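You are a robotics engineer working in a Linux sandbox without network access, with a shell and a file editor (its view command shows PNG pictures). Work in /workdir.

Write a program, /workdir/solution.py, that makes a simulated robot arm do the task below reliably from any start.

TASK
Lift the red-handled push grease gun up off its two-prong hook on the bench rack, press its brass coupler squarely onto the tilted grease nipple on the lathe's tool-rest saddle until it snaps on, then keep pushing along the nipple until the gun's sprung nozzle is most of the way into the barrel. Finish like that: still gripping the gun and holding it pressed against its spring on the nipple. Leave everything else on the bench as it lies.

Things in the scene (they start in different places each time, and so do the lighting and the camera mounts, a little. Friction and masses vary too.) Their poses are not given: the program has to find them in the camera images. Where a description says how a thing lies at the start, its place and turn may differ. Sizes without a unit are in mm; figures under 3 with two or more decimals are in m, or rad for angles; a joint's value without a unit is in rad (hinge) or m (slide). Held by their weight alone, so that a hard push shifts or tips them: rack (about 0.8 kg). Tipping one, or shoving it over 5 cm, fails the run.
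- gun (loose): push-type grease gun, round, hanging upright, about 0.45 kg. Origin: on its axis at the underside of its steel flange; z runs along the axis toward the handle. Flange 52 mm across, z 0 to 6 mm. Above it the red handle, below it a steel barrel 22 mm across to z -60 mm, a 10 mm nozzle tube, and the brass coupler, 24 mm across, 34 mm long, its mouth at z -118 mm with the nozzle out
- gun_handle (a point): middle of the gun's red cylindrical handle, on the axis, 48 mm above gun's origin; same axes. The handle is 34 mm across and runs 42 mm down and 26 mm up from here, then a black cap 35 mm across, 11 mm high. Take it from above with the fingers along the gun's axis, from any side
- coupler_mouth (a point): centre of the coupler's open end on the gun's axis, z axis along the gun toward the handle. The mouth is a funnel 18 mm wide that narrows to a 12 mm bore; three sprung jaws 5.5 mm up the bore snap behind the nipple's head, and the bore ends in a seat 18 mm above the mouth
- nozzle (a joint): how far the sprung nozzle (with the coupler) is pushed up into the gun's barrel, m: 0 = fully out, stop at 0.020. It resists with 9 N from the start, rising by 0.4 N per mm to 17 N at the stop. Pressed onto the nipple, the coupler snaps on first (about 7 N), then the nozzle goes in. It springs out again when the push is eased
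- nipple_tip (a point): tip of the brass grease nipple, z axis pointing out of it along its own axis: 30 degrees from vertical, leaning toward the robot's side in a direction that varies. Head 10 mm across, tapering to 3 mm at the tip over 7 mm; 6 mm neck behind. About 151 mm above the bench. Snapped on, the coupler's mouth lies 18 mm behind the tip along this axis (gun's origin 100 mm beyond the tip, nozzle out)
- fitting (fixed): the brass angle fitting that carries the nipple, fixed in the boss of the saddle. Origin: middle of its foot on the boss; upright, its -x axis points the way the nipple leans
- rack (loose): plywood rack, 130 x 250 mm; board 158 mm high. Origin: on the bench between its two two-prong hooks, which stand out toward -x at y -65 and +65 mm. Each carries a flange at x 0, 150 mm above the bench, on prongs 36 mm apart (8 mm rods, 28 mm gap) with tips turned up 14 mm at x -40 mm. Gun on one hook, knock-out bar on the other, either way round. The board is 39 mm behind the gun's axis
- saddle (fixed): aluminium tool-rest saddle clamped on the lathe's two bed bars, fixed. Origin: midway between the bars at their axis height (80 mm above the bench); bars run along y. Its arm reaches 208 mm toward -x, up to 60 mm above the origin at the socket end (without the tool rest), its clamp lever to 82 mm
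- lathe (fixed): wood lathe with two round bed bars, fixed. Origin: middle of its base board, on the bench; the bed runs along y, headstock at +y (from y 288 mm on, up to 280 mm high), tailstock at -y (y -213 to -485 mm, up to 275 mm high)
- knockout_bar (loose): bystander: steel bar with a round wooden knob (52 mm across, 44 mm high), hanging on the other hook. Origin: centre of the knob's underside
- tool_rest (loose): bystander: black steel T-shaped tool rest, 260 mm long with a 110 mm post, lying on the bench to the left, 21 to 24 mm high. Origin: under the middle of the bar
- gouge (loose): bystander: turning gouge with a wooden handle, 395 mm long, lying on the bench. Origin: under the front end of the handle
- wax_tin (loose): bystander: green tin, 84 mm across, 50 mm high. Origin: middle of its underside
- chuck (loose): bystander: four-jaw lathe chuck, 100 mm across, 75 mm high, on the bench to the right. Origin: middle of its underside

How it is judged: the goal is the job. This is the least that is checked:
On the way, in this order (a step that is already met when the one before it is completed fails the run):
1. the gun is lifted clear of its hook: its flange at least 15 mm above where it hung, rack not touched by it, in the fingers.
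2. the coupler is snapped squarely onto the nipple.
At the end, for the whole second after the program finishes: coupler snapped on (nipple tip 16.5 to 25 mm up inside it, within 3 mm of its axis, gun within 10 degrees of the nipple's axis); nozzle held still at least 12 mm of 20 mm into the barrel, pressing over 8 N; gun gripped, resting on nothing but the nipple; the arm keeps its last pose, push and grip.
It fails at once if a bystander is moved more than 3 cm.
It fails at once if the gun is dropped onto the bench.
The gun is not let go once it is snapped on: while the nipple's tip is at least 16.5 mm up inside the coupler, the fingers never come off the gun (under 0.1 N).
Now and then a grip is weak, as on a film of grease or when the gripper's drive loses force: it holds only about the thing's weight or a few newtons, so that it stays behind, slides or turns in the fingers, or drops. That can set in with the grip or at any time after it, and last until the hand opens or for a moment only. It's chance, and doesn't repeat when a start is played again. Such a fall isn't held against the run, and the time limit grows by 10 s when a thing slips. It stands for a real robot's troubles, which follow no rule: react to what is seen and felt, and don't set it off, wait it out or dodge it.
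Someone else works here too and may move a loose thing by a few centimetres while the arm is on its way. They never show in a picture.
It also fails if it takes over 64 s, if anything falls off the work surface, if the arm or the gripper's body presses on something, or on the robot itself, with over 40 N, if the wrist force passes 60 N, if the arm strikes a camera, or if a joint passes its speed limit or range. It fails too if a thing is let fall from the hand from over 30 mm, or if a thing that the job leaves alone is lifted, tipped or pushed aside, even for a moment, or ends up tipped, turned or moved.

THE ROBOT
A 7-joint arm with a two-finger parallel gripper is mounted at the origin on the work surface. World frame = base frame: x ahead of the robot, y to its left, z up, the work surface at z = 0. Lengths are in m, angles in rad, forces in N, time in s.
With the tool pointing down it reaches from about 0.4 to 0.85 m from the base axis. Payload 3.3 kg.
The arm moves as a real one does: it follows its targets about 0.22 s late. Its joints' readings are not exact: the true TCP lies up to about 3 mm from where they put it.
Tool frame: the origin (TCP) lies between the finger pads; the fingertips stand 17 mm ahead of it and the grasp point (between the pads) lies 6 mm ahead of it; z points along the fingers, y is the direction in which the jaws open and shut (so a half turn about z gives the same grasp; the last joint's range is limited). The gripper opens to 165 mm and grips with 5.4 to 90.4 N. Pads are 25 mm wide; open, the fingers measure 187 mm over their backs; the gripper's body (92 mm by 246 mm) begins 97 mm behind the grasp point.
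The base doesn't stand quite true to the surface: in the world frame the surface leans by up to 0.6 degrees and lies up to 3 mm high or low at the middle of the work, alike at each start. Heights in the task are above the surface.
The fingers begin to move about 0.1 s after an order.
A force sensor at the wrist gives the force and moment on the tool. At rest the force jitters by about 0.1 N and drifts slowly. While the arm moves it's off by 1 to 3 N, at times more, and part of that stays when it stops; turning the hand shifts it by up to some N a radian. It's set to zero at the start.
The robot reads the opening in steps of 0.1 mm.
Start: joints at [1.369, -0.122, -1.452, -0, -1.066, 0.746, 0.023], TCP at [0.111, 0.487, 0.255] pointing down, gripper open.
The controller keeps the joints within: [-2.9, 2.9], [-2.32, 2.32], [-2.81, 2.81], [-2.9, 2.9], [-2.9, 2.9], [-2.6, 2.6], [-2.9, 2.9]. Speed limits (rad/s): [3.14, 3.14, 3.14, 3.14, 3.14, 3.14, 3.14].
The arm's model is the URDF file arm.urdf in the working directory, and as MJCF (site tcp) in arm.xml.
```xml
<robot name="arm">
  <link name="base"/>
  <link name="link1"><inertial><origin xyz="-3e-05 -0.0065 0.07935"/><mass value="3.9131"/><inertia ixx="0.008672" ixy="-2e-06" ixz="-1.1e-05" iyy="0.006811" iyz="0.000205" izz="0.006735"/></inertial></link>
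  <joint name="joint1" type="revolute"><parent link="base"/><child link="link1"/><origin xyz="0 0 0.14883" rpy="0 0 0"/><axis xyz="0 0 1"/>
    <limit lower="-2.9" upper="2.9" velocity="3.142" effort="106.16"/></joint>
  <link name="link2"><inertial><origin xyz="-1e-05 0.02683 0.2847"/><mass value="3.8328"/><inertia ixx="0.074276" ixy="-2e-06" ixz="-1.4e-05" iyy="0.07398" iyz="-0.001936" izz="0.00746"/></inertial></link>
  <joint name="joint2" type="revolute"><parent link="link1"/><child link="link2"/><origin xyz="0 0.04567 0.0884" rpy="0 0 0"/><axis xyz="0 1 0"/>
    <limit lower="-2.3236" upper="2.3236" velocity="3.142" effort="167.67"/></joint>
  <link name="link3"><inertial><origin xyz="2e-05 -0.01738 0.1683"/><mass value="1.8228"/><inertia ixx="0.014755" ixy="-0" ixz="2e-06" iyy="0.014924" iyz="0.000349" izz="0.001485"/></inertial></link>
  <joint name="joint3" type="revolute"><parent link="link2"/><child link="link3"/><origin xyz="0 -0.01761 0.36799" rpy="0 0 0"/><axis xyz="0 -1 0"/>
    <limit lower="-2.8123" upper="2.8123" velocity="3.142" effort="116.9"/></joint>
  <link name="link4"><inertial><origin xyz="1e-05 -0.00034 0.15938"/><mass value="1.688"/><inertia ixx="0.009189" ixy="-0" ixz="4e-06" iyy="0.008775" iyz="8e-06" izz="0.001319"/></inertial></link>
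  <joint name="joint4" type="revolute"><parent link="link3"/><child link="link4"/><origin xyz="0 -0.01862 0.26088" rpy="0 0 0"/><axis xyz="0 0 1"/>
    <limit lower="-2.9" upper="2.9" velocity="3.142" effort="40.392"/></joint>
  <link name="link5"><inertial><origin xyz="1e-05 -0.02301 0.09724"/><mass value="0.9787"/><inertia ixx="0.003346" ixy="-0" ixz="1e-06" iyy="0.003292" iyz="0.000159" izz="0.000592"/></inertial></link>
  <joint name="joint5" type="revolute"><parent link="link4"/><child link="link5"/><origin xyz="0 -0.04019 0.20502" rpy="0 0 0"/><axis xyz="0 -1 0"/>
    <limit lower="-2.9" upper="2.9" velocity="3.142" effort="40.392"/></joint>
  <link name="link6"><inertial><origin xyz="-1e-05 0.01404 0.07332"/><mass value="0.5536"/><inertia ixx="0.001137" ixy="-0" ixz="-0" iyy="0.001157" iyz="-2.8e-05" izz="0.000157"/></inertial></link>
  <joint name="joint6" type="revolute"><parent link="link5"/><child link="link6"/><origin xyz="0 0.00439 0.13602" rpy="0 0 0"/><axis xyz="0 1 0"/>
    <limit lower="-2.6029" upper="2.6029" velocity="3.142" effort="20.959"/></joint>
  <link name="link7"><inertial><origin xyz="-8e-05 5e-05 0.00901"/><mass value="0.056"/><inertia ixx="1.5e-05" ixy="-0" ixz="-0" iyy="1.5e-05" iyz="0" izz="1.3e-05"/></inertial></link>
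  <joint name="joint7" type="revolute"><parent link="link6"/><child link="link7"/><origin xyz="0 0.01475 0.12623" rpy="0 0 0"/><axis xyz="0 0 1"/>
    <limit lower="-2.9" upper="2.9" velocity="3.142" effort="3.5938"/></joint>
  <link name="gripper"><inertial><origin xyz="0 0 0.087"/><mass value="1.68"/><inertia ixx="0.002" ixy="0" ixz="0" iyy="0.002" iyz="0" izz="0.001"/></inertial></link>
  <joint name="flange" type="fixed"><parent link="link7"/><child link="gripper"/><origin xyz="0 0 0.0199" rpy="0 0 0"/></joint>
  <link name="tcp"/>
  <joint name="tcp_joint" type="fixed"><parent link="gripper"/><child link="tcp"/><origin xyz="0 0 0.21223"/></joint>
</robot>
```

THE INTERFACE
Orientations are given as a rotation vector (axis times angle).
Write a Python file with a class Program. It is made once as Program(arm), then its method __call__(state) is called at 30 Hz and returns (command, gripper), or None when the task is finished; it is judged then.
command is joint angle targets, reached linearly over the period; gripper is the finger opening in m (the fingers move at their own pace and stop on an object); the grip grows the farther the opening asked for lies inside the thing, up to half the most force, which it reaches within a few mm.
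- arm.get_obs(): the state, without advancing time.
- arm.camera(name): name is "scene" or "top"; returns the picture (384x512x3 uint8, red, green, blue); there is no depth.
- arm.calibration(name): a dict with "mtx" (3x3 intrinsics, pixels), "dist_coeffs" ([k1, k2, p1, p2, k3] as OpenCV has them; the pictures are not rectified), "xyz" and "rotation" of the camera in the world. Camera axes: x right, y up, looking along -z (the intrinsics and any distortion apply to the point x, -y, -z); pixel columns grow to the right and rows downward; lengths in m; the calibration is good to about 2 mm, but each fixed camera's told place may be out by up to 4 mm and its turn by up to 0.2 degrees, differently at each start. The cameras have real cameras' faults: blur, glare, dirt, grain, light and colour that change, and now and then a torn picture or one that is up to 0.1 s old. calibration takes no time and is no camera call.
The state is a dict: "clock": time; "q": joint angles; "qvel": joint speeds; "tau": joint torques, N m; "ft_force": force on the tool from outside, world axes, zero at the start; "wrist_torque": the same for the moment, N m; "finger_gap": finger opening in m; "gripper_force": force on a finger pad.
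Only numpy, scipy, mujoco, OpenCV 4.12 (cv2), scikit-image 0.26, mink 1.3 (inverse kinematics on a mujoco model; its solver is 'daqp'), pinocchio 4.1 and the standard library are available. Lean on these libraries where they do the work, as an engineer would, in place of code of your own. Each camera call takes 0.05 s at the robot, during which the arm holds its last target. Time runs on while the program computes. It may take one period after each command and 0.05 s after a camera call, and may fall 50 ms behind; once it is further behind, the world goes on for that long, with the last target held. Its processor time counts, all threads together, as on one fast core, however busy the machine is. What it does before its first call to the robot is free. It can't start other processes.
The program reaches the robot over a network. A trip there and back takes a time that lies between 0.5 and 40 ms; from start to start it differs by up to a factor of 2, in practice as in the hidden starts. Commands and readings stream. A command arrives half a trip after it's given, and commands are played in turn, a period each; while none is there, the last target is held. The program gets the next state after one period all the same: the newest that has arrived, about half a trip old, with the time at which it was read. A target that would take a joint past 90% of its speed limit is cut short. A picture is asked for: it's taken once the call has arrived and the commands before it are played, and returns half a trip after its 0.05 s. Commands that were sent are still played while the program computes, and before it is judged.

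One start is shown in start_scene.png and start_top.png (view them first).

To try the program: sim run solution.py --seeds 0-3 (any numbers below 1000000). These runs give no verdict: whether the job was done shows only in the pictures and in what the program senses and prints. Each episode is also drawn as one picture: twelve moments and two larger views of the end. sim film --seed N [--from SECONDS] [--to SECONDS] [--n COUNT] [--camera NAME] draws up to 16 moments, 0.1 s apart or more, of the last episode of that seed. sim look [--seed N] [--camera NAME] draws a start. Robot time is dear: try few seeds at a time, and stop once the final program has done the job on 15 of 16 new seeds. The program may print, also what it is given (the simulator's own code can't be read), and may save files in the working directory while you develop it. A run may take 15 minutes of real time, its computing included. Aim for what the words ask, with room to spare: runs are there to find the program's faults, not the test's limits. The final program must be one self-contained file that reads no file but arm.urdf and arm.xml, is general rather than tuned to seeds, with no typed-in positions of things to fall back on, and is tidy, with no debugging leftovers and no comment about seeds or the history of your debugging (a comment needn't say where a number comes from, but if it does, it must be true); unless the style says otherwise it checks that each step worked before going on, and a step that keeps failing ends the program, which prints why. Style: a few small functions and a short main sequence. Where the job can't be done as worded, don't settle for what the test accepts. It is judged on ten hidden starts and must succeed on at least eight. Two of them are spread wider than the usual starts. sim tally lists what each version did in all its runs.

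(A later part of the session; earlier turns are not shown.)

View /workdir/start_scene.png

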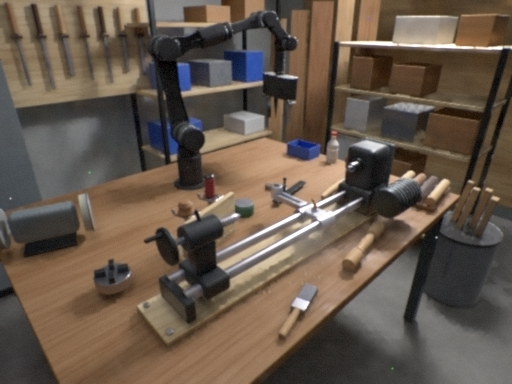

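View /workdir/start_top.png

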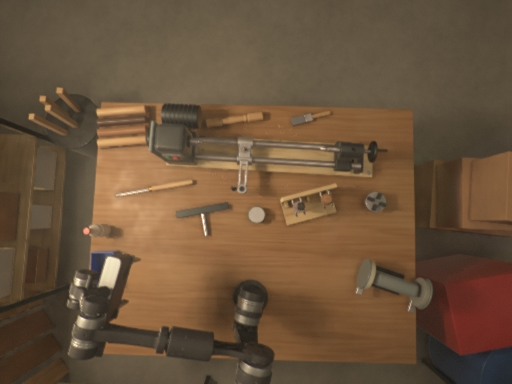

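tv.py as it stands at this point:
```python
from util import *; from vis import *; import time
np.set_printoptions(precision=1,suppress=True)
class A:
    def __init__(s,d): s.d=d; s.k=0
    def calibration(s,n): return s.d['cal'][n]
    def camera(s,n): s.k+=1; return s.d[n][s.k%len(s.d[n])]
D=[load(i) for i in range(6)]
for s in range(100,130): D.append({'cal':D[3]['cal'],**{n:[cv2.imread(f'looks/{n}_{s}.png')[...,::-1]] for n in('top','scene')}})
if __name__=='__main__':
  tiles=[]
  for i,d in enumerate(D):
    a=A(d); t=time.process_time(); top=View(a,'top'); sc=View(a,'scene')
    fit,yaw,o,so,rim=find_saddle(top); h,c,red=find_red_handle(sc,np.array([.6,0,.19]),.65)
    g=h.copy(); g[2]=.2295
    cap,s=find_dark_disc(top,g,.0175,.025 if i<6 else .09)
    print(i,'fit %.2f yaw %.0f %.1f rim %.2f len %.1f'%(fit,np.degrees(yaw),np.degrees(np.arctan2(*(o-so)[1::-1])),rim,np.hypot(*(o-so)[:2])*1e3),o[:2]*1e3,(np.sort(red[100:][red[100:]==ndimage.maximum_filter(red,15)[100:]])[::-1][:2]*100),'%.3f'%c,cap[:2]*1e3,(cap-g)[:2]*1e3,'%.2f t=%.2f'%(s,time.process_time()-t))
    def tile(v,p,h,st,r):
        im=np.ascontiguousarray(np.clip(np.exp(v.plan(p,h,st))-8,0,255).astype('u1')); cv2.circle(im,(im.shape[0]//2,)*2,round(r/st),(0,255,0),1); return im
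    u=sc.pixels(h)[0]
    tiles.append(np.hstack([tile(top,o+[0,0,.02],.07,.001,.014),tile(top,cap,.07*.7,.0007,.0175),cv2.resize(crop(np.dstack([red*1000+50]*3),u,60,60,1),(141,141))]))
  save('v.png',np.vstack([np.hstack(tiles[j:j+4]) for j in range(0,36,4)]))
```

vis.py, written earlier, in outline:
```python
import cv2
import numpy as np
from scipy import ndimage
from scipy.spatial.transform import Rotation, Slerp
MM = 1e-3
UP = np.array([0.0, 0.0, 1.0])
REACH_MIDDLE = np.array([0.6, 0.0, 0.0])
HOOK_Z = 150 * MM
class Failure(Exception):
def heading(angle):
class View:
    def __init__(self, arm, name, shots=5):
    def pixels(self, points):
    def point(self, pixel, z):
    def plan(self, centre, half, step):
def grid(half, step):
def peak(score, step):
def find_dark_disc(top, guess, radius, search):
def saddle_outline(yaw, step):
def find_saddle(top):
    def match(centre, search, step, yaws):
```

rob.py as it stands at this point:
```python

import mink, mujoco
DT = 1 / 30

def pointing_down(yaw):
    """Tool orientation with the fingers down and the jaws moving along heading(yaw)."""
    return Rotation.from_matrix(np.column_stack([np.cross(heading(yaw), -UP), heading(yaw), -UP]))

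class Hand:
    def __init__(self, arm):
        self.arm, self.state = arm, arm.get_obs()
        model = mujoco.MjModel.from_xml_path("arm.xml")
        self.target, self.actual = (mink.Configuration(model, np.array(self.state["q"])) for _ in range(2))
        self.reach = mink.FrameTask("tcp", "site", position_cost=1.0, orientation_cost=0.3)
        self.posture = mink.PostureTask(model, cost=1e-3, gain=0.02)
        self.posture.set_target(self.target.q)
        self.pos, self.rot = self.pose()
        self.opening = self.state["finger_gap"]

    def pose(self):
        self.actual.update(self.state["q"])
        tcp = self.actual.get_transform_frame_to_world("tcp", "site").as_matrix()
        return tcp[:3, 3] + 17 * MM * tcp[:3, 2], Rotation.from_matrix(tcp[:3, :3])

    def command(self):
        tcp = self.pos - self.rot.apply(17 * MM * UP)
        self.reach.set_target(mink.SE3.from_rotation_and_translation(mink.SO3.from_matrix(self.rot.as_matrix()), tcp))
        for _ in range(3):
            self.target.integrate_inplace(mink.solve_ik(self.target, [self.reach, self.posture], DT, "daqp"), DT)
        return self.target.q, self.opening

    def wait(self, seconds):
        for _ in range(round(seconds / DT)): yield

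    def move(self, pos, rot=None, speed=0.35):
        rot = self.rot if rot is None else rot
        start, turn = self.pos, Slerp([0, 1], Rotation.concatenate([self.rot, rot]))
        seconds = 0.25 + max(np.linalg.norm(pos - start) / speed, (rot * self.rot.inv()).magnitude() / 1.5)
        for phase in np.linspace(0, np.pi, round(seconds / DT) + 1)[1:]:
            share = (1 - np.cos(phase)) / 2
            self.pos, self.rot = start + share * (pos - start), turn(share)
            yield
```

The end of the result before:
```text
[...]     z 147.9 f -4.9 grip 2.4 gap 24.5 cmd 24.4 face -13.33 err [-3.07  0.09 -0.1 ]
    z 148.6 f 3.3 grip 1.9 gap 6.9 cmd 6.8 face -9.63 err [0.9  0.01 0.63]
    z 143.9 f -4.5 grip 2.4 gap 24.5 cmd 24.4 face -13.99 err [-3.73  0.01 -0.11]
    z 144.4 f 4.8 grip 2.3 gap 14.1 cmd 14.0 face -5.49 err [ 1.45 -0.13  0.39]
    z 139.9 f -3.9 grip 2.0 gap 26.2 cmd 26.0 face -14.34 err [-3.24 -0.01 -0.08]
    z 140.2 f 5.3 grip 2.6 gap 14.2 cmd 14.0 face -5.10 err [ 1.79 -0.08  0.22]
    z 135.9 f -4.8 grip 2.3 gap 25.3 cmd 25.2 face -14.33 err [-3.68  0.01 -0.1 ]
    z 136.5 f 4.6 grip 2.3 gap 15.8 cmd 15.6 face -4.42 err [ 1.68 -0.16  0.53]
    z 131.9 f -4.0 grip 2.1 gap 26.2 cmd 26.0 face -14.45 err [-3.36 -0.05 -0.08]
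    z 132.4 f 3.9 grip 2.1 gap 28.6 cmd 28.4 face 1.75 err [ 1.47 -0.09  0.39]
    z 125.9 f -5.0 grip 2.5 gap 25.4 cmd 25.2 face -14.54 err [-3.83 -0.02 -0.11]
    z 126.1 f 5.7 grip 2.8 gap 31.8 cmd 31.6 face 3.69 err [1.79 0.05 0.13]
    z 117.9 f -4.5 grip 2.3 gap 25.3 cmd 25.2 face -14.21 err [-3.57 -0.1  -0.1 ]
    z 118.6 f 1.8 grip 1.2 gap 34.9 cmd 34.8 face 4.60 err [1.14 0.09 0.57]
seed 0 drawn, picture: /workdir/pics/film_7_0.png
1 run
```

```bash
cd /workdir; cat > plot.py <<'E'
import sys,pickle,numpy as np,cv2
def plot(t,panels,fn='v.png',W=1600,H=230):
    out=[]
    for name,Y in panels:
        Y=np.array(Y).reshape(len(t),-1); im=np.full((H,W,3),255,'u1'); lo,hi=Y.min(),Y.max()+1e-9
        fx=lambda x:(50+(x-t[0])/(t[-1]-t[0])*(W-60)); fy=lambda y:H-15-(y-lo)/(hi-lo)*(H-25)
        st=10**np.floor(np.log10((hi-lo)/2)); st*=2 if (hi-lo)/st>10 else 1
        for y in np.arange(np.ceil(lo/st)*st,hi,st):
            cv2.line(im,(50,int(fy(y))),(W,int(fy(y))),(225,)*3); cv2.putText(im,'%g'%round(y,4),(0,int(fy(y))+4),0,.4,(0,0,0))
        for x in np.arange(np.ceil(t[0]),t[-1]):
            cv2.line(im,(int(fx(x)),0),(int(fx(x)),H),(225,)*3); cv2.putText(im,'%g'%x,(int(fx(x)),H-2),0,.4,(0,0,0))
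        for y,c in zip(Y.T,[(0,0,220),(0,150,0),(220,0,0),(0,0,0)]): cv2.polylines(im,[np.c_[fx(t),fy(y)].astype('i4')],False,c,1,cv2.LINE_AA)
        cv2.putText(im,name,(60,14),0,.5,(0,0,0)); out.append(im)
    cv2.imwrite(fn,np.vstack(out))
if __name__=='__main__':
    L=pickle.load(open(sys.argv[1],'rb')); a,b=map(float,sys.argv[2:4]); L=[l for l in L if a<=l[0]['clock']<=b]
    g=lambda k:np.array([l[0][k] for l in L]); p=np.array([l[1] for l in L])*1e3; c=np.array([l[2] for l in L])*1e3
    plot(g('clock'),[('y',np.c_[p[:,1],c[:,1]]),('err',p-c),('F',g('ft_force')),('gap',np.c_[g('finger_gap'),[l[3] for l in L]]*1e3),('grip',g('gripper_force')),('T',g('wrist_torque'))])
E
python plot.py data/log.pkl 3.2 24
```

View /workdir/v.png

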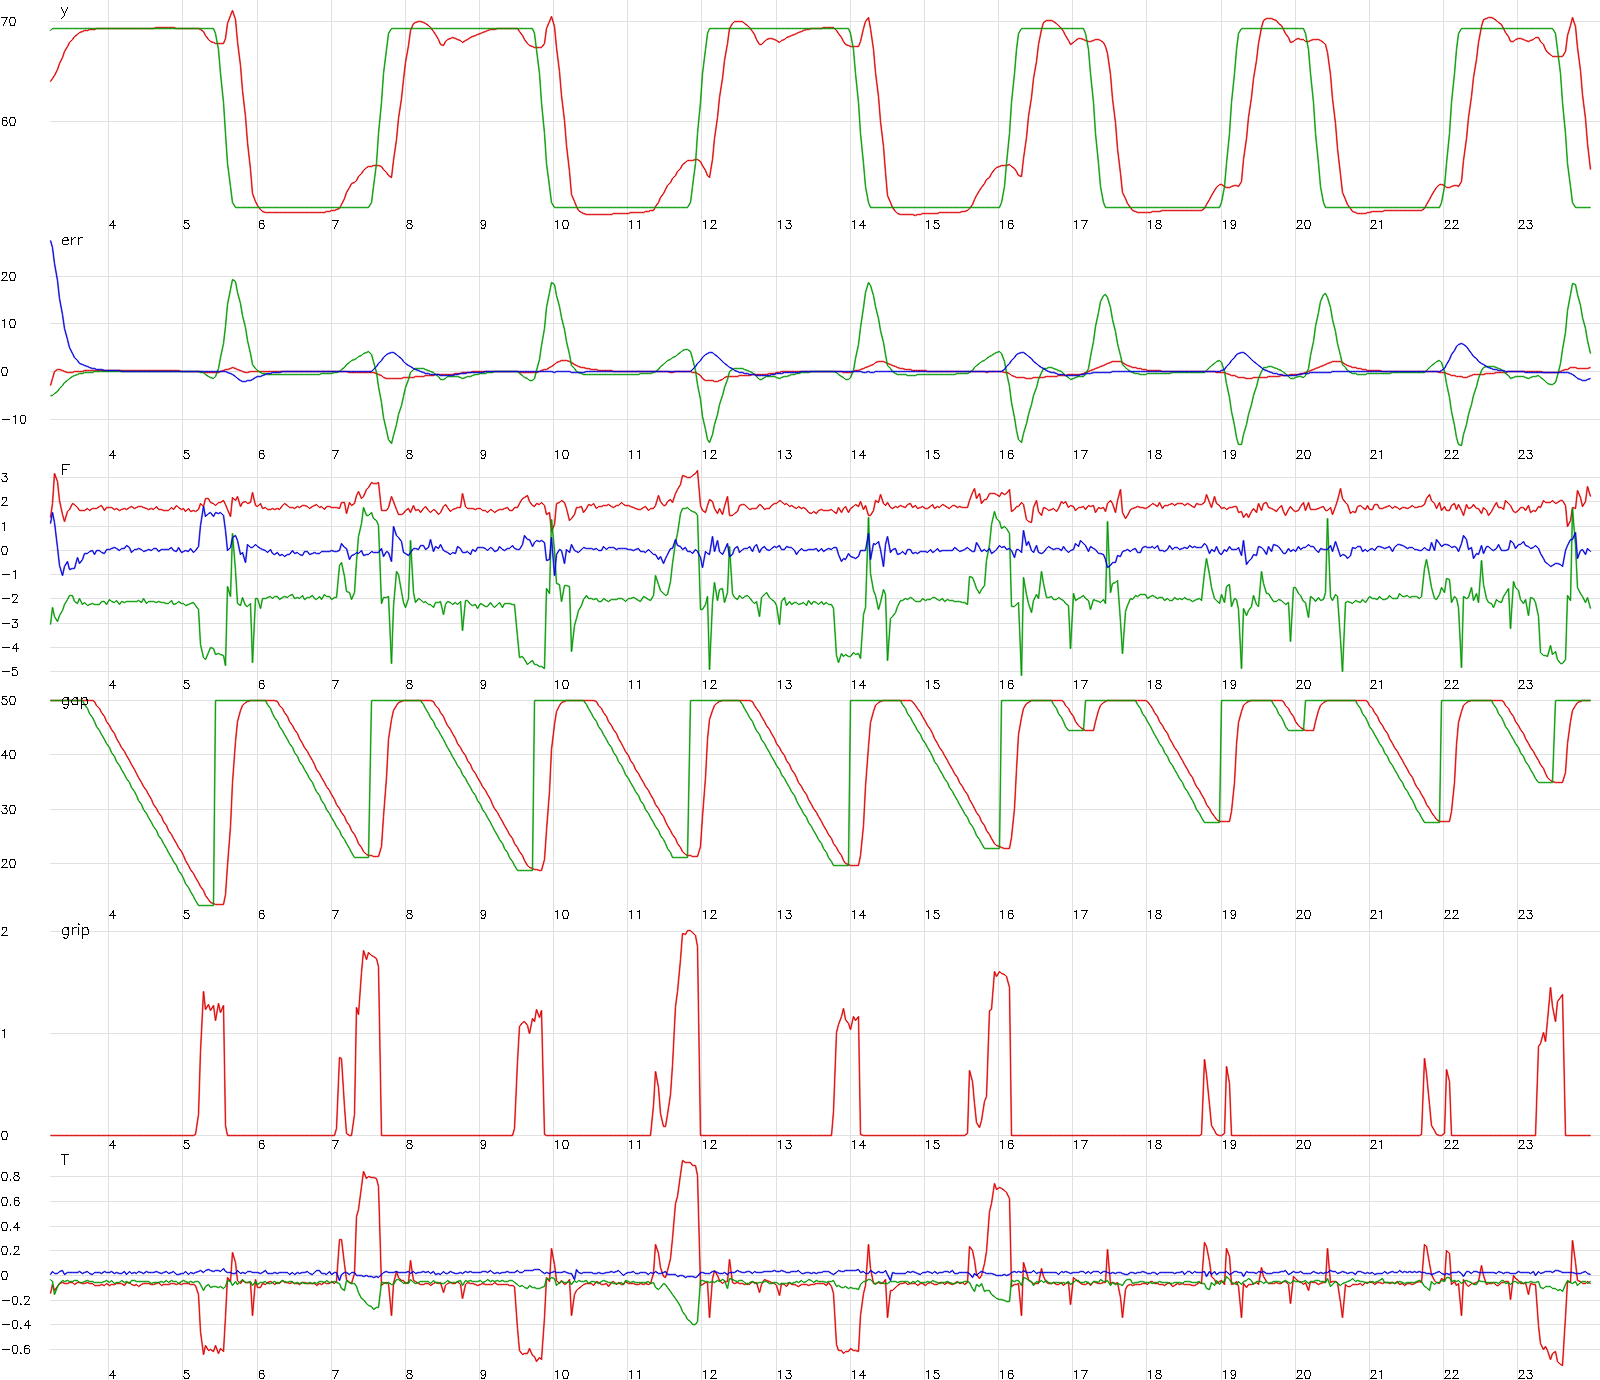

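```bash
cd /workdir; cat > solution.py <<'E'
"""Take the grease gun off its hook, snap it onto the lathe's nipple and hold it pressed.

The cameras place the saddle and the gun to a few millimetres. The nipple is too small
for them, so its place and lean are measured by pinching it with the empty fingers.
Steps are generators that yield once per control period.
"""
import cv2
import mink
import mujoco
import numpy as np
from scipy import ndimage
from scipy.interpolate import BPoly
from scipy.spatial.transform import Rotation, Slerp
from skimage.feature import peak_local_max

MM = 1e-3
DT = 1 / 30
UP = np.array([0.0, 0.0, 1.0])
REACH_MIDDLE = np.array([0.6, 0.0, 0.0])
FINGERTIP = 17 * MM          # ahead of the TCP

TIP_Z = 151 * MM             # nipple's tip
LEAN = np.radians(30)
HEAD_WIDTH = 10 * MM
HEAD_TO_TIP = 7 * MM
COLUMN_RADIUS = 7.5 * MM     # upright part of the fitting

FLANGE_Z = 156 * MM          # top of the hanging gun's flange
HANDLE_Z = 190 * MM
CAP_Z = 229.5 * MM
KNOB_Z = 180 * MM
HANDLE_WIDTH = 34 * MM
HOOK_SPACING = 130 * MM
FLANGE_TO_MOUTH = 124 * MM
BORE_DEPTH = 18 * MM
STROKE = 20 * MM


class Failure(Exception):
    """A step did not work."""


def require(condition, complaint):
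    if not condition:
        raise Failure(complaint)


def heading(yaw):
    return np.array([np.cos(yaw), np.sin(yaw), 0.0])


def bearing(vector):
    return np.arctan2(vector[1], vector[0])


def at_height(point, z):
    return np.array([point[0], point[1], z])


def pointing_down(yaw):
    """Tool orientation with the fingers down and the jaws moving along heading(yaw)."""
    return Rotation.from_matrix(np.column_stack([np.cross(UP, heading(yaw)), heading(yaw), -UP]))


# ---------------------------------------------------------------- seeing

class View:
    """A fixed camera's denoised picture, as log colours, with its geometry."""

    def __init__(self, arm, name, shots=5):
        cal = arm.calibration(name)
        self.lens = np.array(cal["mtx"]), np.array(cal["dist_coeffs"])
        self.eye = np.array(cal["xyz"])
        self.axes = Rotation.from_rotvec(cal["rotation"]).as_matrix() * [1, -1, -1]
        picture = np.median([arm.camera(name) for _ in range(shots)], axis=0)
        self.image = np.log(picture.astype(np.float32) + 8)

    def pixels(self, points):
        local = (np.reshape(points, (-1, 3)) - self.eye) @ self.axes
        return cv2.projectPoints(local, np.zeros(3), np.zeros(3), *self.lens)[0].reshape(-1, 2)

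    def plan(self, centre, half, step):
        """Red, green and blue on the level square round centre; rows run along x, columns along y."""
        n = round(half / step)
        corner = centre - [n * step, n * step, 0]
        to_ray = self.axes.T @ np.column_stack([[0, step, 0], [step, 0, 0], corner - self.eye])
        maps = cv2.initUndistortRectifyMap(*self.lens, np.linalg.inv(to_ray), np.eye(3),
                                           (2 * n + 1, 2 * n + 1), cv2.CV_32FC1)
        return cv2.split(cv2.remap(self.image, *maps, cv2.INTER_CUBIC, borderMode=cv2.BORDER_REPLICATE))


def grid(half, step):
    n = round(half / step)
    return np.mgrid[-n:n + 1, -n:n + 1] * step


def peaks(score, step, count=1):
    """The highest peaks of a score on a level grid, as (offset from its middle, height)."""
    cells = peak_local_max(score, min_distance=3, num_peaks=count, threshold_rel=0.4, exclude_border=False)
    if count == 1 or not len(cells):
        cells = [np.unravel_index(score.argmax(), score.shape)]
    return [(np.append(cell - np.array(score.shape) // 2, 0) * step, score[tuple(cell)]) for cell in cells]


def find_dark_discs(top, guess, radius, search, step=MM, count=1):
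    """Centres and scores (up to 1) of level discs round which the picture brightens outward."""
    red, _, _ = top.plan(guess, search + radius + 4 * MM, step)
    slope = np.dstack(np.gradient(ndimage.gaussian_filter(red, MM / step)))
    slope /= np.linalg.norm(slope, axis=2, keepdims=True) + 0.03 * step / MM
    x, y = grid(radius + 4 * MM, step)
    r = np.hypot(x, y) + 1e-9
    ring = np.exp(-0.5 * ((r - radius) / (1.5 * MM)) ** 2)
    rim = np.dstack([x, y]) * (ring / ring.sum() / r)[..., None]
    score = cv2.matchTemplate(slope, rim.astype(np.float32), cv2.TM_CCORR)
    return [(guess + offset, height) for offset, height in peaks(score, step, count)]


def saddle_outline(yaw, step):
    """The metal of the saddle and bed bars from above, and the window in which to compare it."""
    gx, gy = grid(220 * MM, step) / MM
    x, y = gx * np.cos(yaw) + gy * np.sin(yaw), abs(gy * np.cos(yaw) - gx * np.sin(yaw))
    bars = abs(abs(x) - 40) < np.where(y < 35, 22, 13)
    bridge = (abs(x) < 40) & (y < 28)
    arm = (x > -186) & (x < 0) & (y > 7) & (y < 20)
    socket = np.hypot(x + 186, y) < 22
    window = ((abs(x) < 80) & (y < 110)) | ((x > -218) & (x < 0) & (y < 45))
    return (bars | bridge | arm | socket).astype(np.float32), window.astype(np.float32)


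def find_saddle(top):
    """The saddle's origin and yaw, from its grey outline on the wood: coarse, then fine."""
    origin, yaw = at_height(REACH_MIDDLE, 95 * MM), 0.0
    for search, step, turns in (0.32, 5 * MM, np.arange(-21, 22, 3)), (8 * MM, 2 * MM, np.arange(-2, 3)):
        red, _, blue = top.plan(origin, 220 * MM + search, step)
        grey = blue - red - ndimage.uniform_filter(blue - red, round(0.16 / step) | 1)
        matches = []
        for turned in yaw + np.radians(turns):
            metal, window = saddle_outline(turned, step)
            score = cv2.matchTemplate(grey, metal, cv2.TM_CCOEFF_NORMED, mask=window)
            (offset, fit), = peaks(np.nan_to_num(score, posinf=0), step)
            matches.append((fit, origin + offset, turned))
        fit, origin, yaw = max(matches, key=lambda match: match[0])
    require(fit > 0.4, "the saddle is not to be seen")
    return origin, yaw


def find_red_handle(scene, guess, search):
    """The place near guess where a hanging gun's handle stands out reddest, and its contrast."""
    guess = at_height(guess, HANDLE_Z)
    x, y = grid(search, 2 * MM)
    pixels = scene.pixels(guess + np.dstack([x, y, 0 * x]))
    middle = pixels.mean(axis=0)
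    red, green, blue = (cv2.getRectSubPix(plane, (121, 121), tuple(middle)) for plane in cv2.split(scene.image))
    scale = scene.lens[0][0, 0] / np.linalg.norm(guess - scene.eye)
    redness = red - green - 0.8 * np.maximum(green - blue, -0.05)
    core = ndimage.gaussian_filter(redness, (18 * MM * scale, 9 * MM * scale))
    contrast = core - ndimage.gaussian_filter(core, 20 * MM * scale)
    score = ndimage.map_coordinates(contrast, (pixels - middle + 60).T[::-1])
    (offset, height), = peaks(score.reshape(x.shape), 2 * MM)
    return guess + offset, height


def find_knob(top, gun):
    """The most orange knob-sized spot one hook's spacing from gun, and its contrast."""
    centre, half, step = at_height(gun, KNOB_Z), HOOK_SPACING + 60 * MM, 2 * MM
    red, green, _ = top.plan(centre, half, step)
    core = cv2.GaussianBlur(red - green, (0, 0), 12 * MM / step)
    contrast = core - cv2.GaussianBlur(core, (0, 0), 22 * MM / step)
    on_ring = abs(np.hypot(*grid(half, step)) - HOOK_SPACING) < 8 * MM
    (offset, height), = peaks(contrast * on_ring, step)
    return centre + offset, height


def find_gun(top, scene, saddle, saddle_yaw):
    """The hanging gun's cap and the rack's yaw: a dark disc with red below it and the knob beside it."""
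    candidates = []
    for cap, rim in find_dark_discs(top, at_height(REACH_MIDDLE, CAP_Z), 17.5 * MM, 0.66, 3 * MM, count=150):
        if (cap - saddle) @ heading(saddle_yaw) < -0.1 and 0.3 < np.hypot(*cap[:2]) < 0.9:
            knob, orange = find_knob(top, cap)
            _, red = find_red_handle(scene, cap, 16 * MM)
            candidates.append((rim + 4 * min(orange, 0.08) + 3 * min(red, 0.15), cap, knob))
    require(candidates, "the gun is not to be seen on its hook")
    score, cap, knob = max(candidates, key=lambda candidate: candidate[0])
    require(score > 0.6, "the gun is not to be seen on its hook")
    (cap, _), = find_dark_discs(top, cap, 17.5 * MM, 4 * MM)
    return cap, bearing(knob - cap) % np.pi - np.pi / 2


# ---------------------------------------------------------------- moving and feeling

class Hand:
    """Targets for the point between the fingertips (pos, rot) and for the jaws (opening)."""

    def __init__(self, state):
        self.state = state
        model = mujoco.MjModel.from_xml_path("arm.xml")
        self.target = mink.Configuration(model, np.array(state["q"]))
        self.actual = mink.Configuration(model)
        self.reach = mink.FrameTask("tcp", "site", position_cost=1.0, orientation_cost=0.3)
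        self.posture = mink.PostureTask(model, cost=1e-3, gain=0.02)
        self.posture.set_target(self.target.q)
        self.pos, self.rot = self.where(), Rotation.from_matrix(self.frame()[:3, :3])
        self.opening = state["finger_gap"]
        self.zero = np.zeros(3)

    def frame(self):
        self.actual.update(np.array(self.state["q"]))
        return self.actual.get_transform_frame_to_world("tcp", "site").as_matrix()

    def where(self):
        return self.frame()[:3] @ [0, 0, FINGERTIP, 1]

    @property
    def gap(self):
        return self.state["finger_gap"]

    @property
    def grip(self):
        return self.state["gripper_force"]

    @property
    def force(self):
        return self.state["ft_force"] - self.zero

    def command(self):
        tcp = self.pos - self.rot.apply(FINGERTIP * UP)
        self.reach.set_target(mink.SE3.from_rotation_and_translation(mink.SO3.from_matrix(self.rot.as_matrix()), tcp))
        for _ in range(3):
            self.target.integrate_inplace(mink.solve_ik(self.target, [self.reach, self.posture], DT, "daqp"), DT)
        return self.target.q, self.opening

    def wait(self, seconds):
        """Hold the targets; returns the mean force meanwhile."""
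        forces = []
        for _ in range(round(seconds / DT)):
            yield
            forces.append(self.force)
        return np.mean(forces, axis=0)

    def tare(self):
        """Let the arm catch up, then zero the force; returns what it read."""
        yield from self.wait(0.35)
        change = yield from self.wait(0.15)
        self.zero = self.zero + change
        return change

    def jaws(self, opening):
        self.opening = opening
        yield from self.wait(0.2)

    def move(self, *points, rot=None, speed=0.3, limit=np.inf):
        """Glide to the last point, curving toward the others; fails on an upward force over limit."""
        rot = self.rot if rot is None else rot
        points = np.array([self.pos, *points])
        path, turn = BPoly(points[:, None], [0, 1]), Slerp([0, 1], Rotation.concatenate([self.rot, rot]))
        length = np.linalg.norm(np.diff(points, axis=0), axis=1).sum()
        seconds = 0.25 + max(length / speed, (rot * self.rot.inv()).magnitude() / 1.8)
        for phase in np.linspace(0, np.pi, round(seconds / DT) + 1)[1:]:
            share = (1 - np.cos(phase)) / 2
            self.pos, self.rot = path(share), turn(share)
            yield
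            if self.force[2] > limit:
                self.pos = self.where()
                raise Failure("the fingers met something on the way down")


def pinch(hand, widest, speed=0.04):
    """Close lightly on a thing, letting it centre the hand; returns its middle and its width."""
    across, start = hand.rot.apply([0, 1, 0]), hand.opening
    while hand.gap - hand.opening < 15 * MM and hand.opening > -15 * MM and not (hand.grip > 6 and hand.gap < widest):
        hand.opening -= speed * DT
        if hand.grip > 0.2:
            hand.pos = hand.pos + across * ((hand.where() - hand.pos) @ across) * 0.6
        yield
    hand.opening = max(hand.gap - 1 * MM, 0)
    for _ in range(8):
        hand.pos = hand.pos + across * ((hand.where() - hand.pos) @ across)
        yield
    return hand.where(), hand.gap


def attempt(step, *args, tries=3):
    """Run a step until it works."""
    for remaining in reversed(range(tries)):
        try:
            return (yield from step(*args))
        except Failure as failure:
            if not remaining:
                raise
            print(f"Trying again: {failure}")


# ---------------------------------------------------------------- the nipple

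def pinch_head(hand):
    """The middle of the nipple's head along the jaws; the width tells whether the depth was right."""
    z = TIP_Z - 10.5 * MM
    for _ in range(4):
        yield from hand.move(at_height(hand.pos, z), speed=0.15, limit=12)
        yield from hand.wait(0.1)
        head, width = yield from pinch(hand, 30 * MM)
        yield from hand.jaws(42 * MM)
        print('head', head * 1e3, width * 1e3)
        if abs(width - HEAD_WIDTH) < 1 * MM:
            return head
        z += np.sign(width - HEAD_WIDTH) * 3.5 * MM
    raise Failure("the nipple's head is not to be felt")


def pinch_fitting(hand):
    """The middle and width, along the jaws, of the fitting and nipple together."""
    yield from hand.move(at_height(hand.pos, TIP_Z - 29 * MM), speed=0.15, limit=12)
    middle, width = yield from pinch(hand, 30 * MM)
    yield from hand.jaws(42 * MM)
    print('fitting', middle * 1e3, width * 1e3)
    require(11 * MM < width < 28 * MM, "the fitting is not to be felt")
    return middle, width


def overhang(head, middle, width, across):
    """How far the head lies from the column's axis: the face farther from the head is the column's."""
    shift = (head - middle) @ across
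    return np.sign(shift) * max(abs(shift) + width / 2 - COLUMN_RADIUS, abs(shift))


def feel_nipple(hand, saddle, yaw):
    """The nipple's tip and axis and the fitting's foot, from pinches across and along the saddle."""
    along, across = heading(yaw), heading(yaw + np.pi / 2)
    above = at_height(saddle - 6 * MM * along, TIP_Z + 25 * MM)
    hand.opening = 50 * MM
    yield from hand.move(at_height(hand.pos, 0.36), at_height(above - 0.15 * along, 0.36), above,
                         rot=pointing_down(yaw + np.pi / 2), speed=0.5)
    yield from hand.tare()
    head = yield from pinch_head(hand)
    middle, width = yield from pinch_fitting(hand)
    lean = across * overhang(head, middle, width, across)
    side = head @ across
    yield from hand.move(hand.pos, rot=pointing_down(yaw))
    middle, width = yield from pinch_fitting(hand)
    head = yield from pinch_head(hand)
    lean += along * overhang(head, middle, width, along)
    head += across * (side - head @ across)
    print('lean', lean * 1e3, np.linalg.norm(lean) * 1e3, np.degrees(bearing(-lean)), (head - lean - saddle) * 1e3)
    require(6 * MM < np.linalg.norm(lean) < 14 * MM, "the nipple's lean is not to be felt")
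    axis = np.sin(LEAN) * heading(bearing(lean)) + np.cos(LEAN) * UP
    return at_height(head + HEAD_TO_TIP * axis, TIP_Z), axis, head - lean


# ---------------------------------------------------------------- the gun

def reach_gun(arm, hand, saddle, saddle_yaw, camera_error):
    """Look with the arm out of the way, then put the open fingers round the handle; returns the rack's yaw."""
    yield from hand.jaws(70 * MM)
    yield from hand.move(at_height(hand.pos, 0.4), at_height(saddle + [-0.1, 0.06, 0], 0.32), speed=0.5)
    scene = View(arm, "scene")
    cap, yaw = find_gun(View(arm, "top"), scene, saddle, saddle_yaw)
    before, contrast = find_red_handle(scene, cap, 30 * MM)
    gun = cap + camera_error
    hand.opening = 100 * MM
    yield from hand.move(at_height(gun, 0.32), at_height(gun, CAP_Z + 25 * MM), rot=pointing_down(yaw + np.pi / 2), speed=0.4)
    yield from hand.tare()
    now, _ = find_red_handle(View(arm, "scene"), cap, 60 * MM)
    print('gun', gun * 1e3, np.degrees(yaw), contrast, (now - before) * 1e3)
    require(contrast < 0.08 or np.linalg.norm(now - before) < 15 * MM, "the gun has been moved")
    yield from hand.move(at_height(gun, FLANGE_Z + 22 * MM), speed=0.1, limit=7)
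    return yaw


def grip_gun(hand, yaw):
    """Centre the handle both ways and grip it with the fingertips on the flange, which later takes the push."""
    expected = hand.pos
    yield from hand.jaws(64 * MM)
    middle, width = yield from pinch(hand, 0.1)
    yield from hand.jaws(60 * MM)
    print('handle', (middle - expected) * 1e3, width * 1e3)
    require(abs(width - HANDLE_WIDTH) < 2 * MM and np.linalg.norm(middle - expected) < 10 * MM,
            "the handle is not where it was seen")
    yield from hand.move(hand.pos, rot=pointing_down(yaw))
    middle, width = yield from pinch(hand, 0.1)
    print('handle', (middle - expected) * 1e3, width * 1e3)
    hand.opening = HANDLE_WIDTH + 4 * MM
    yield from hand.tare()
    while hand.force[2] < 2.5:
        require(hand.pos[2] > FLANGE_Z - 15 * MM, "the gun's flange is not to be felt")
        hand.pos = hand.pos - UP * DT * (0.04 if hand.pos[2] > FLANGE_Z + 5 * MM else 0.008)
        yield
    print('flange', hand.where() * 1e3)
    hand.pos = at_height(hand.pos, hand.where()[2] + 0.3 * MM)
    yield from hand.tare()
    yield from hand.jaws(HANDLE_WIDTH - 20 * MM)
    yield from hand.wait(0.2)
    require(abs(hand.gap - HANDLE_WIDTH) < 2 * MM and hand.grip > 20, "the grip on the handle is not firm")


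def take_gun(arm, hand, saddle, saddle_yaw, camera_error):
    yaw = yield from reach_gun(arm, hand, saddle, saddle_yaw, camera_error)
    yield from grip_gun(hand, yaw)
    hung = hand.pos
    yield from hand.move(hung + 22 * MM * UP, speed=0.06)
    weight = -(yield from hand.tare())[2]
    print('weight', weight, hand.grip, hand.gap)
    yield from hand.move(hung + 74 * MM * UP, speed=0.12)
    out = hand.pos - 65 * MM * heading(yaw)
    yield from hand.move(out, speed=0.12)


def press_on(hand, tip, axis):
    yaw = bearing(-axis)
    rot = Rotation.from_rotvec(-LEAN * heading(yaw + np.pi / 2)) * pointing_down(yaw)
    start = tip + (FLANGE_TO_MOUTH + 40 * MM) * axis
    yield from hand.move(at_height(hand.pos, 0.34), speed=0.2)
    yield from hand.move(at_height(hand.pos, 0.42), start + 0.08 * axis, start, rot=rot)
    print('tare', (yield from hand.tare()))
    depth = lambda: FLANGE_TO_MOUTH - (hand.where() - tip) @ axis
    while hand.force @ axis < 22 and depth() < 0.05:
        sideways = hand.force - axis * (hand.force @ axis)
        hand.pos = hand.pos - axis * DT * (0.04 if depth() < -0.015 else 0.01)
        if np.linalg.norm(hand.force) > 2:
            hand.pos = hand.pos + sideways * DT * 1 * MM
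        yield
    print('stop', depth(), hand.force, hand.where() - tip - axis * ((hand.where() - tip) @ axis))
    hand.pos = hand.pos + axis * ((hand.where() - hand.pos) @ axis + 2 * MM)
    yield from hand.wait(3)
    print('end', depth(), hand.force @ axis, np.degrees(np.arccos(-hand.frame()[:3, 2] @ axis)))


def main(arm, hand):
    saddle, yaw = find_saddle(View(arm, "top"))
    tip, axis, foot = yield from attempt(feel_nipple, hand, saddle, yaw)
    hand.dbg = tip, axis
    yield from attempt(take_gun, arm, hand, saddle, yaw, at_height(foot - saddle, 0))
    yield from press_on(hand, tip, axis)


class Program:
    def __init__(self, arm):
        self.hand = Hand(arm.get_obs())
        self.steps = main(arm, self.hand)

    def __call__(self, state):
        self.hand.state = state
        try:
            next(self.steps)
        except StopIteration:
            return None
        except Failure as failure:
            print(f"Giving up: {failure}")
            return None
        return self.hand.command()
E
sed -i 's/return self.target.q, self.opening/return self.target.q, max(self.opening, 0.0)/' solution.py
cat > logtail.py <<'E'

import pickle
np.set_printoptions(precision=2,suppress=True)
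_P=Program; _V=View.__init__; _views=[]
def _vi(s,arm,name,*a,**k):
    _V(s,arm,name,*a,**k); _views.append((name,arm.calibration(name),np.clip(np.exp(s.image)-7.5,0,255).astype('u1')))
View.__init__=_vi
class Program(_P):
    def __init__(s,arm): super().__init__(arm); s.log=[]; _views.clear(); s.key='%d'%(arm.calibration('top')['xyz'][0]*1e7)
    def __call__(s,st):
        r=super().__call__(st); h=s.hand
        s.log.append((dict(st),h.where(),h.pos.copy(),h.opening,getattr(h,'dbg',None),h.frame()))
        if r is None:
            pickle.dump(s.log,open(f'/workdir/data/L{s.key}.pkl','wb')); pickle.dump(_views,open(f'/workdir/data/V{s.key}.pkl','wb')); print('log',s.key)
        return r
E
cat > run.sh <<'E'
cat solution.py logtail.py > dev.py; sim run dev.py --seeds $1 | tee last.txt
awk '/^seed [0-9]+:/{s=$2+0} /^ +log /{system("mv data/L"$2".pkl data/l"s".pkl; mv data/V"$2".pkl data/v"s".pkl")}' last.txt
E
cat > tg.py <<'E'
from tv import A,D
import solution as S, numpy as np, time, builtins
def mx(c,*a,**k):
    if not a and len(c[0])==3 and np.ndim(c[0][2]): print([round(float(x[0]),2) for x in sorted(c,key=lambda x:-x[0])[:2]],len(c),end=' ')
    return builtins.max(c,*a,**k)
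S.max=mx
for i,d in enumerate(D):
    a=A(d); top=S.View(a,'top'); sc=S.View(a,'scene'); t0=time.process_time(); o,y=S.find_saddle(top); t=time.process_time()
    try: c,ry=S.find_gun(top,sc,o,y); print(i,c*1e3,round(np.degrees(ry)),'knob %.3f'%S.find_knob(top,c)[1],'t %.2f %.2f'%(t-t0,time.process_time()-t))
    except S.Failure as e: print(i,e)
E
python tg.py
```

```text
[1.34, 1.0] 47 0 [ 431.  -350.   229.5] -23 knob 0.068 t 0.18 0.34
[1.17, 0.92] 64 1 [ 518.  -214.   229.5] 12 knob 0.083 t 0.17 0.46
[1.3, 0.85] 68 2 [ 411.  -284.   229.5] 15 knob 0.073 t 0.19 0.53
[1.21, 0.98] 67 3 [ 460.  -285.   229.5] -10 knob 0.044 t 0.17 0.50
[1.32, 0.81] 65 4 [ 489.  -371.   229.5] -9 knob 0.070 t 0.17 0.47
[1.11, 0.89] 61 5 [ 472.  -176.   229.5] -4 knob 0.039 t 0.16 0.40
[1.03, 0.98] 57 6 [ 522.  -430.   229.5] -2 knob 0.038 t 0.16 0.39
[1.26, 1.02] 61 7 [ 454.  -515.   229.5] -21 knob 0.073 t 0.18 0.46
[1.13, 0.98] 48 8 [ 451.  -178.   229.5] 43 knob 0.068 t 0.17 0.34
[1.17, 0.91] 69 9 [ 357.  -287.   229.5] -13 knob 0.069 t 0.17 0.47
[1.46, 1.04] 40 10 [ 394.  -187.   229.5] -14 knob 0.079 t 0.17 0.29
[1.35, 1.01] 40 11 [ 398.  -184.   229.5] -6 knob 0.068 t 0.17 0.29
[1.28, 1.05] 53 12 [ 426.  -273.   229.5] 6 knob 0.060 t 0.17 0.36
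[1.03, 0.98] 65 13 [ 473.  -442.   229.5] 24 knob 0.106 t 0.16 0.45
[1.18, 0.8] 50 14 [ 463.  -312.   229.5] -32 knob 0.035 t 0.17 0.36
[1.19, 0.92] 55 15 [ 427.  -287.   229.5] 15 knob 0.047 t 0.16 0.36
[1.19, 1.01] 45 16 [ 358.  -286.   229.5] -5 knob 0.057 t 0.16 0.31
[1.29, 0.86] 59 17 [ 369.  -281.   229.5] 27 knob 0.079 t 0.16 0.38
[1.34, 1.02] 58 18 [ 446.  -243.   229.5] 5 knob 0.064 t 0.16 0.38
[1.33, 0.99] 55 19 [ 373.  -181.   229.5] 10 knob 0.066 t 0.17 0.40
[1.26, 0.92] 47 20 [ 488.  -331.   229.5] 8 knob 0.072 t 0.17 0.38
[1.05, 0.61] 48 21 [ 501.  -308.   229.5] 8 knob 0.062 t 0.19 0.38
[1.02, 0.79] 68 22 [ 414.  -277.   229.5] -13 knob 0.054 t 0.16 0.49
[1.24, 0.97] 69 23 [ 424.  -377.   229.5] 16 knob 0.059 t 0.17 0.50
[1.34, 0.96] 41 24 [ 369.  -390.   229.5] -8 knob 0.085 t 0.17 0.31
[1.34, 0.9] 55 25 [ 406.  -364.   229.5] 15 knob 0.076 t 0.16 0.38
[1.23, 1.1] 55 26 [ 500.  -256.   229.5] -11 knob 0.054 t 0.17 0.39
[1.34, 0.69] 66 27 [ 405.  -260.   229.5] -10 knob 0.076 t 0.16 0.43
[0.96, 0.75] 61 28 [ 475.  -371.   229.5] 11 knob 0.045 t 0.16 0.43
[0.78, 0.7] 36 29 [ 76.  651.  229.5] -72 knob 0.072 t 0.18 0.28
[1.29, 1.02] 42 30 [ 447.  -221.   229.5] 24 knob 0.062 t 0.17 0.33
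[1.19, 0.97] 32 31 [ 474.  -106.   229.5] 6 knob 0.049 t 0.16 0.25
[1.37, 0.89] 56 32 [ 407.  -343.   229.5] 4 knob 0.098 t 0.18 0.45
[0.79, 0.77] 52 33 [174.  590.  229.5] -10 knob 0.069 t 0.17 0.39
[0.99, 0.72] 56 34 [ 467.  -354.   229.5] -21 knob 0.090 t 0.16 0.44
[1.27, 0.99] 55 35 [ 416.  -415.   229.5] -6 knob 0.076 t 0.18 0.41
```

```bash
cd /workdir; python - <<'E'
s=open('solution.py').read()
a=s.index('def find_knob'); b=s.index('# ---------------------------------------------------------------- moving')
s=s[:a]+'''def spots(plane, step):
    """How far each knob-sized spot of a plan exceeds its surroundings."""
    core = cv2.GaussianBlur(plane, (0, 0), 12 * MM / step)
    return core - cv2.GaussianBlur(core, (0, 0), 22 * MM / step)


def rack_evidence(top, scene, cap):
    """How much the colours round cap look like the hanging gun, and where the knob beside it is."""
    half, step = HOOK_SPACING + 60 * MM, 2 * MM
    red, green, blue = top.plan(at_height(cap, KNOB_Z), half, step)
    distance = np.hypot(*grid(half, step))
    (to_knob, orange), = peaks(spots(red - green, step) * (abs(distance - HOOK_SPACING) < 6 * MM), step)
    unlike_wood = spots(blue - green, step)[distance < 8 * MM].mean()
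    _, redness = find_red_handle(scene, cap, 12 * MM)
    return 4 * min(orange, 0.07) + 2 * min(unlike_wood, 0.08) + 3 * min(redness, 0.2), to_knob


def find_gun(top, scene, saddle, saddle_yaw):
    """The hanging gun's black cap, between the robot and the lathe, and the rack's yaw."""
    candidates = []
    for cap, rim in find_dark_discs(top, at_height(REACH_MIDDLE, CAP_Z), 17.5 * MM, 0.66, 3 * MM, count=250):
        if cap[0] > 0.2 and (cap - saddle) @ heading(saddle_yaw) < -0.1:
            evidence, to_knob = rack_evidence(top, scene, cap)
            candidates.append((rim + evidence, cap, to_knob))
    require(candidates, "the gun is not to be seen on its hook")
    score, cap, to_knob = max(candidates, key=lambda candidate: candidate[0])
    require(score > 0.7, "the gun is not to be seen on its hook")
    (cap, _), = find_dark_discs(top, cap, 17.5 * MM, 4 * MM)
    return cap, bearing(to_knob) % np.pi - np.pi / 2


'''+s[b:]
open('solution.py','w').write(s)
s=open('tg.py').read()
s=s.replace(",'knob %.3f'%S.find_knob(top,c)[1]","").replace("    a=A(d); top=S","""    if i>=6 and i!=34:
        import vis,copy; a=A(d); h=vis.find_red_handle(vis.View(a,'scene'),np.array([.45,-.3,.19]),.25)[0]; h[2]=.2295
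        c=vis.find_dark_disc(vis.View(a,'top'),h,.0175,.09)[0] if i!=29 else np.array([.495,-.29,.2295])
        d['cal']=copy.deepcopy(d['cal']); d['cal']['scene']['xyz']+=c-h+[.005,.004,0]
    a=A(d); top=S""")
open('tg.py','w').write(s)
E
python tg.py; bash run.sh 0-1
```

```text
[1.64, 0.91] 22 0 [ 431.  -350.   229.5] -24 t 0.17 0.21
[1.43, 1.07] 36 1 [ 518.  -214.   229.5] 14 t 0.16 0.32
[1.6, 1.16] 42 2 [ 411.  -284.   229.5] 14 t 0.17 0.38
[1.5, 1.24] 42 3 [ 460.  -285.   229.5] -11 t 0.19 0.40
[1.61, 0.81] 43 4 [ 489.  -371.   229.5] -8 t 0.17 0.41
[1.41, 0.97] 53 5 [ 472.  -176.   229.5] -4 t 0.19 0.50
[1.49, 1.29] 28 6 [ 467.  -383.   229.5] 9 t 0.19 0.28
[1.49, 1.14] 44 7 [ 454.  -515.   229.5] -22 t 0.18 0.39
[1.61, 1.0] 25 8 [ 451.  -178.   229.5] 43 t 0.17 0.23
[1.58, 1.1] 47 9 [ 357.  -287.   229.5] -13 t 0.18 0.44
[1.73, 1.26] 24 10 [ 394.  -187.   229.5] -13 t 0.18 0.25
[1.65, 1.25] 25 11 [ 398.  -184.   229.5] -5 t 0.16 0.26
[1.58, 1.31] 37 12 [ 426.  -273.   229.5] 6 t 0.19 0.34
[1.53, 1.29] 39 13 [ 473.  -442.   229.5] 24 t 0.18 0.34
[1.47, 0.59] 32 14 [ 463.  -312.   229.5] -31 t 0.17 0.29
[1.5, 1.15] 31 15 [ 427.  -287.   229.5] 15 t 0.17 0.31
[1.55, 1.26] 36 16 [ 358.  -286.   229.5] -5 t 0.18 0.31
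[1.57, 0.83] 31 17 [ 369.  -281.   229.5] 27 t 0.18 0.31
[1.65, 1.23] 44 18 [ 446.  -243.   229.5] 5 t 0.18 0.43
[1.64, 1.27] 30 19 [ 373.  -181.   229.5] 10 t 0.18 0.26
[1.55, 1.26] 52 20 [ 488.  -331.   229.5] 7 t 0.16 0.43
[1.46, 1.15] 44 21 [ 501.  -308.   229.5] 8 t 0.18 0.39
[1.23, 0.98] 37 22 [ 414.  -277.   229.5] -13 t 0.18 0.33
[1.54, 1.24] 40 23 [ 424.  -377.   229.5] 15 t 0.19 0.37
[1.57, 0.85] 24 24 [ 369.  -390.   229.5] -8 t 0.18 0.22
[1.46, 1.08] 38 25 [ 406.  -364.   229.5] 14 t 0.17 0.33
[1.54, 1.35] 45 26 [ 500.  -256.   229.5] -11 t 0.17 0.40
[1.61, 0.88] 43 27 [ 405.  -260.   229.5] -9 t 0.19 0.38
[1.1, 0.66] 37 28 [ 475.  -371.   229.5] 10 t 0.17 0.31
[0.74, 0.74] 45 29 [340.  327.  229.5] 18 t 0.17 0.39
[1.59, 1.17] 33 30 [ 447.  -221.   229.5] 24 t 0.17 0.29
[1.46, 1.22] 20 31 [ 474.  -106.   229.5] 6 t 0.18 0.19
[1.63, 0.69] 29 32 [ 407.  -343.   229.5] 4 t 0.19 0.27
[1.19, 0.89] 45 33 [ 411.  -180.   229.5] -11 t 0.18 0.39
[1.1, 0.67] 29 34 [ 467.  -354.   229.5] -21 t 0.17 0.27
[1.55, 1.23] 48 35 [ 416.  -415.   229.5] -5 t 0.17 0.43
seed 0: ran (30.65 s, 0.13 s of it while the program computed)
  peaks (forces smoothed over 0.04 s; joint_speed as a share of its limit): {'wrist_N': 16.86, 'joint_speed': 0.48}
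  printed:
    head [649.27  62.55 140.51] 8.512
    head [649.05  62.39 137.02] 8.624
    head [649.43  61.82 134.97] 13.216000000000001
    head [649.    62.3  136.48] 8.736
    Trying again: the nipple's head is not to be felt
    head [649.29  62.54 140.53] 8.512
    head [649.04  62.42 137.02] 8.624
    head [649.43  61.85 134.98] 13.216000000000001
    head [649.02  62.31 136.5 ] 8.736
    Trying again: the nipple's head is not to be felt
    head [649.28  62.54 140.53] 8.512
    head [649.04  62.42 137.02] 8.624
    head [649.43  61.85 134.98] 13.216000000000001
    head [649.02  62.31 136.5 ] 8.736
    Giving up: the nipple's head is not to be felt
    log 3722636
seed 1: ran (30.89 s, 0.12 s of it while the program computed)
  peaks (forces smoothed over 0.04 s; joint_speed as a share of its limit): {'wrist_N': 9.24, 'joint_speed': 0.48}
  printed:
    head [699.78  43.65 140.62] 8.4
    head [699.33  43.58 137.14] 8.4
    head [699.42  43.61 133.67] 8.4
    head [699.34  44.08 130.02] 12.432
    Trying again: the nipple's head is not to be felt
    head [699.94  43.64 140.64] 8.4
    head [699.33  43.58 137.19] 8.4
    head [699.43  43.62 133.69] 8.4
    head [699.34  44.08 130.02] 12.432
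    Trying again: the nipple's head is not to be felt
    head [699.95  43.64 140.63] 8.4
    head [699.34  43.58 137.2 ] 8.4
    head [699.43  43.61 133.69] 8.4
    head [699.34  44.09 130.01] 12.432
    Giving up: the nipple's head is not to be felt
    log 3571101
seed 0 drawn, picture: /workdir/pics/film_9_0.png
seed 1 drawn, picture: /workdir/pics/film_9_1.png
2 run
```

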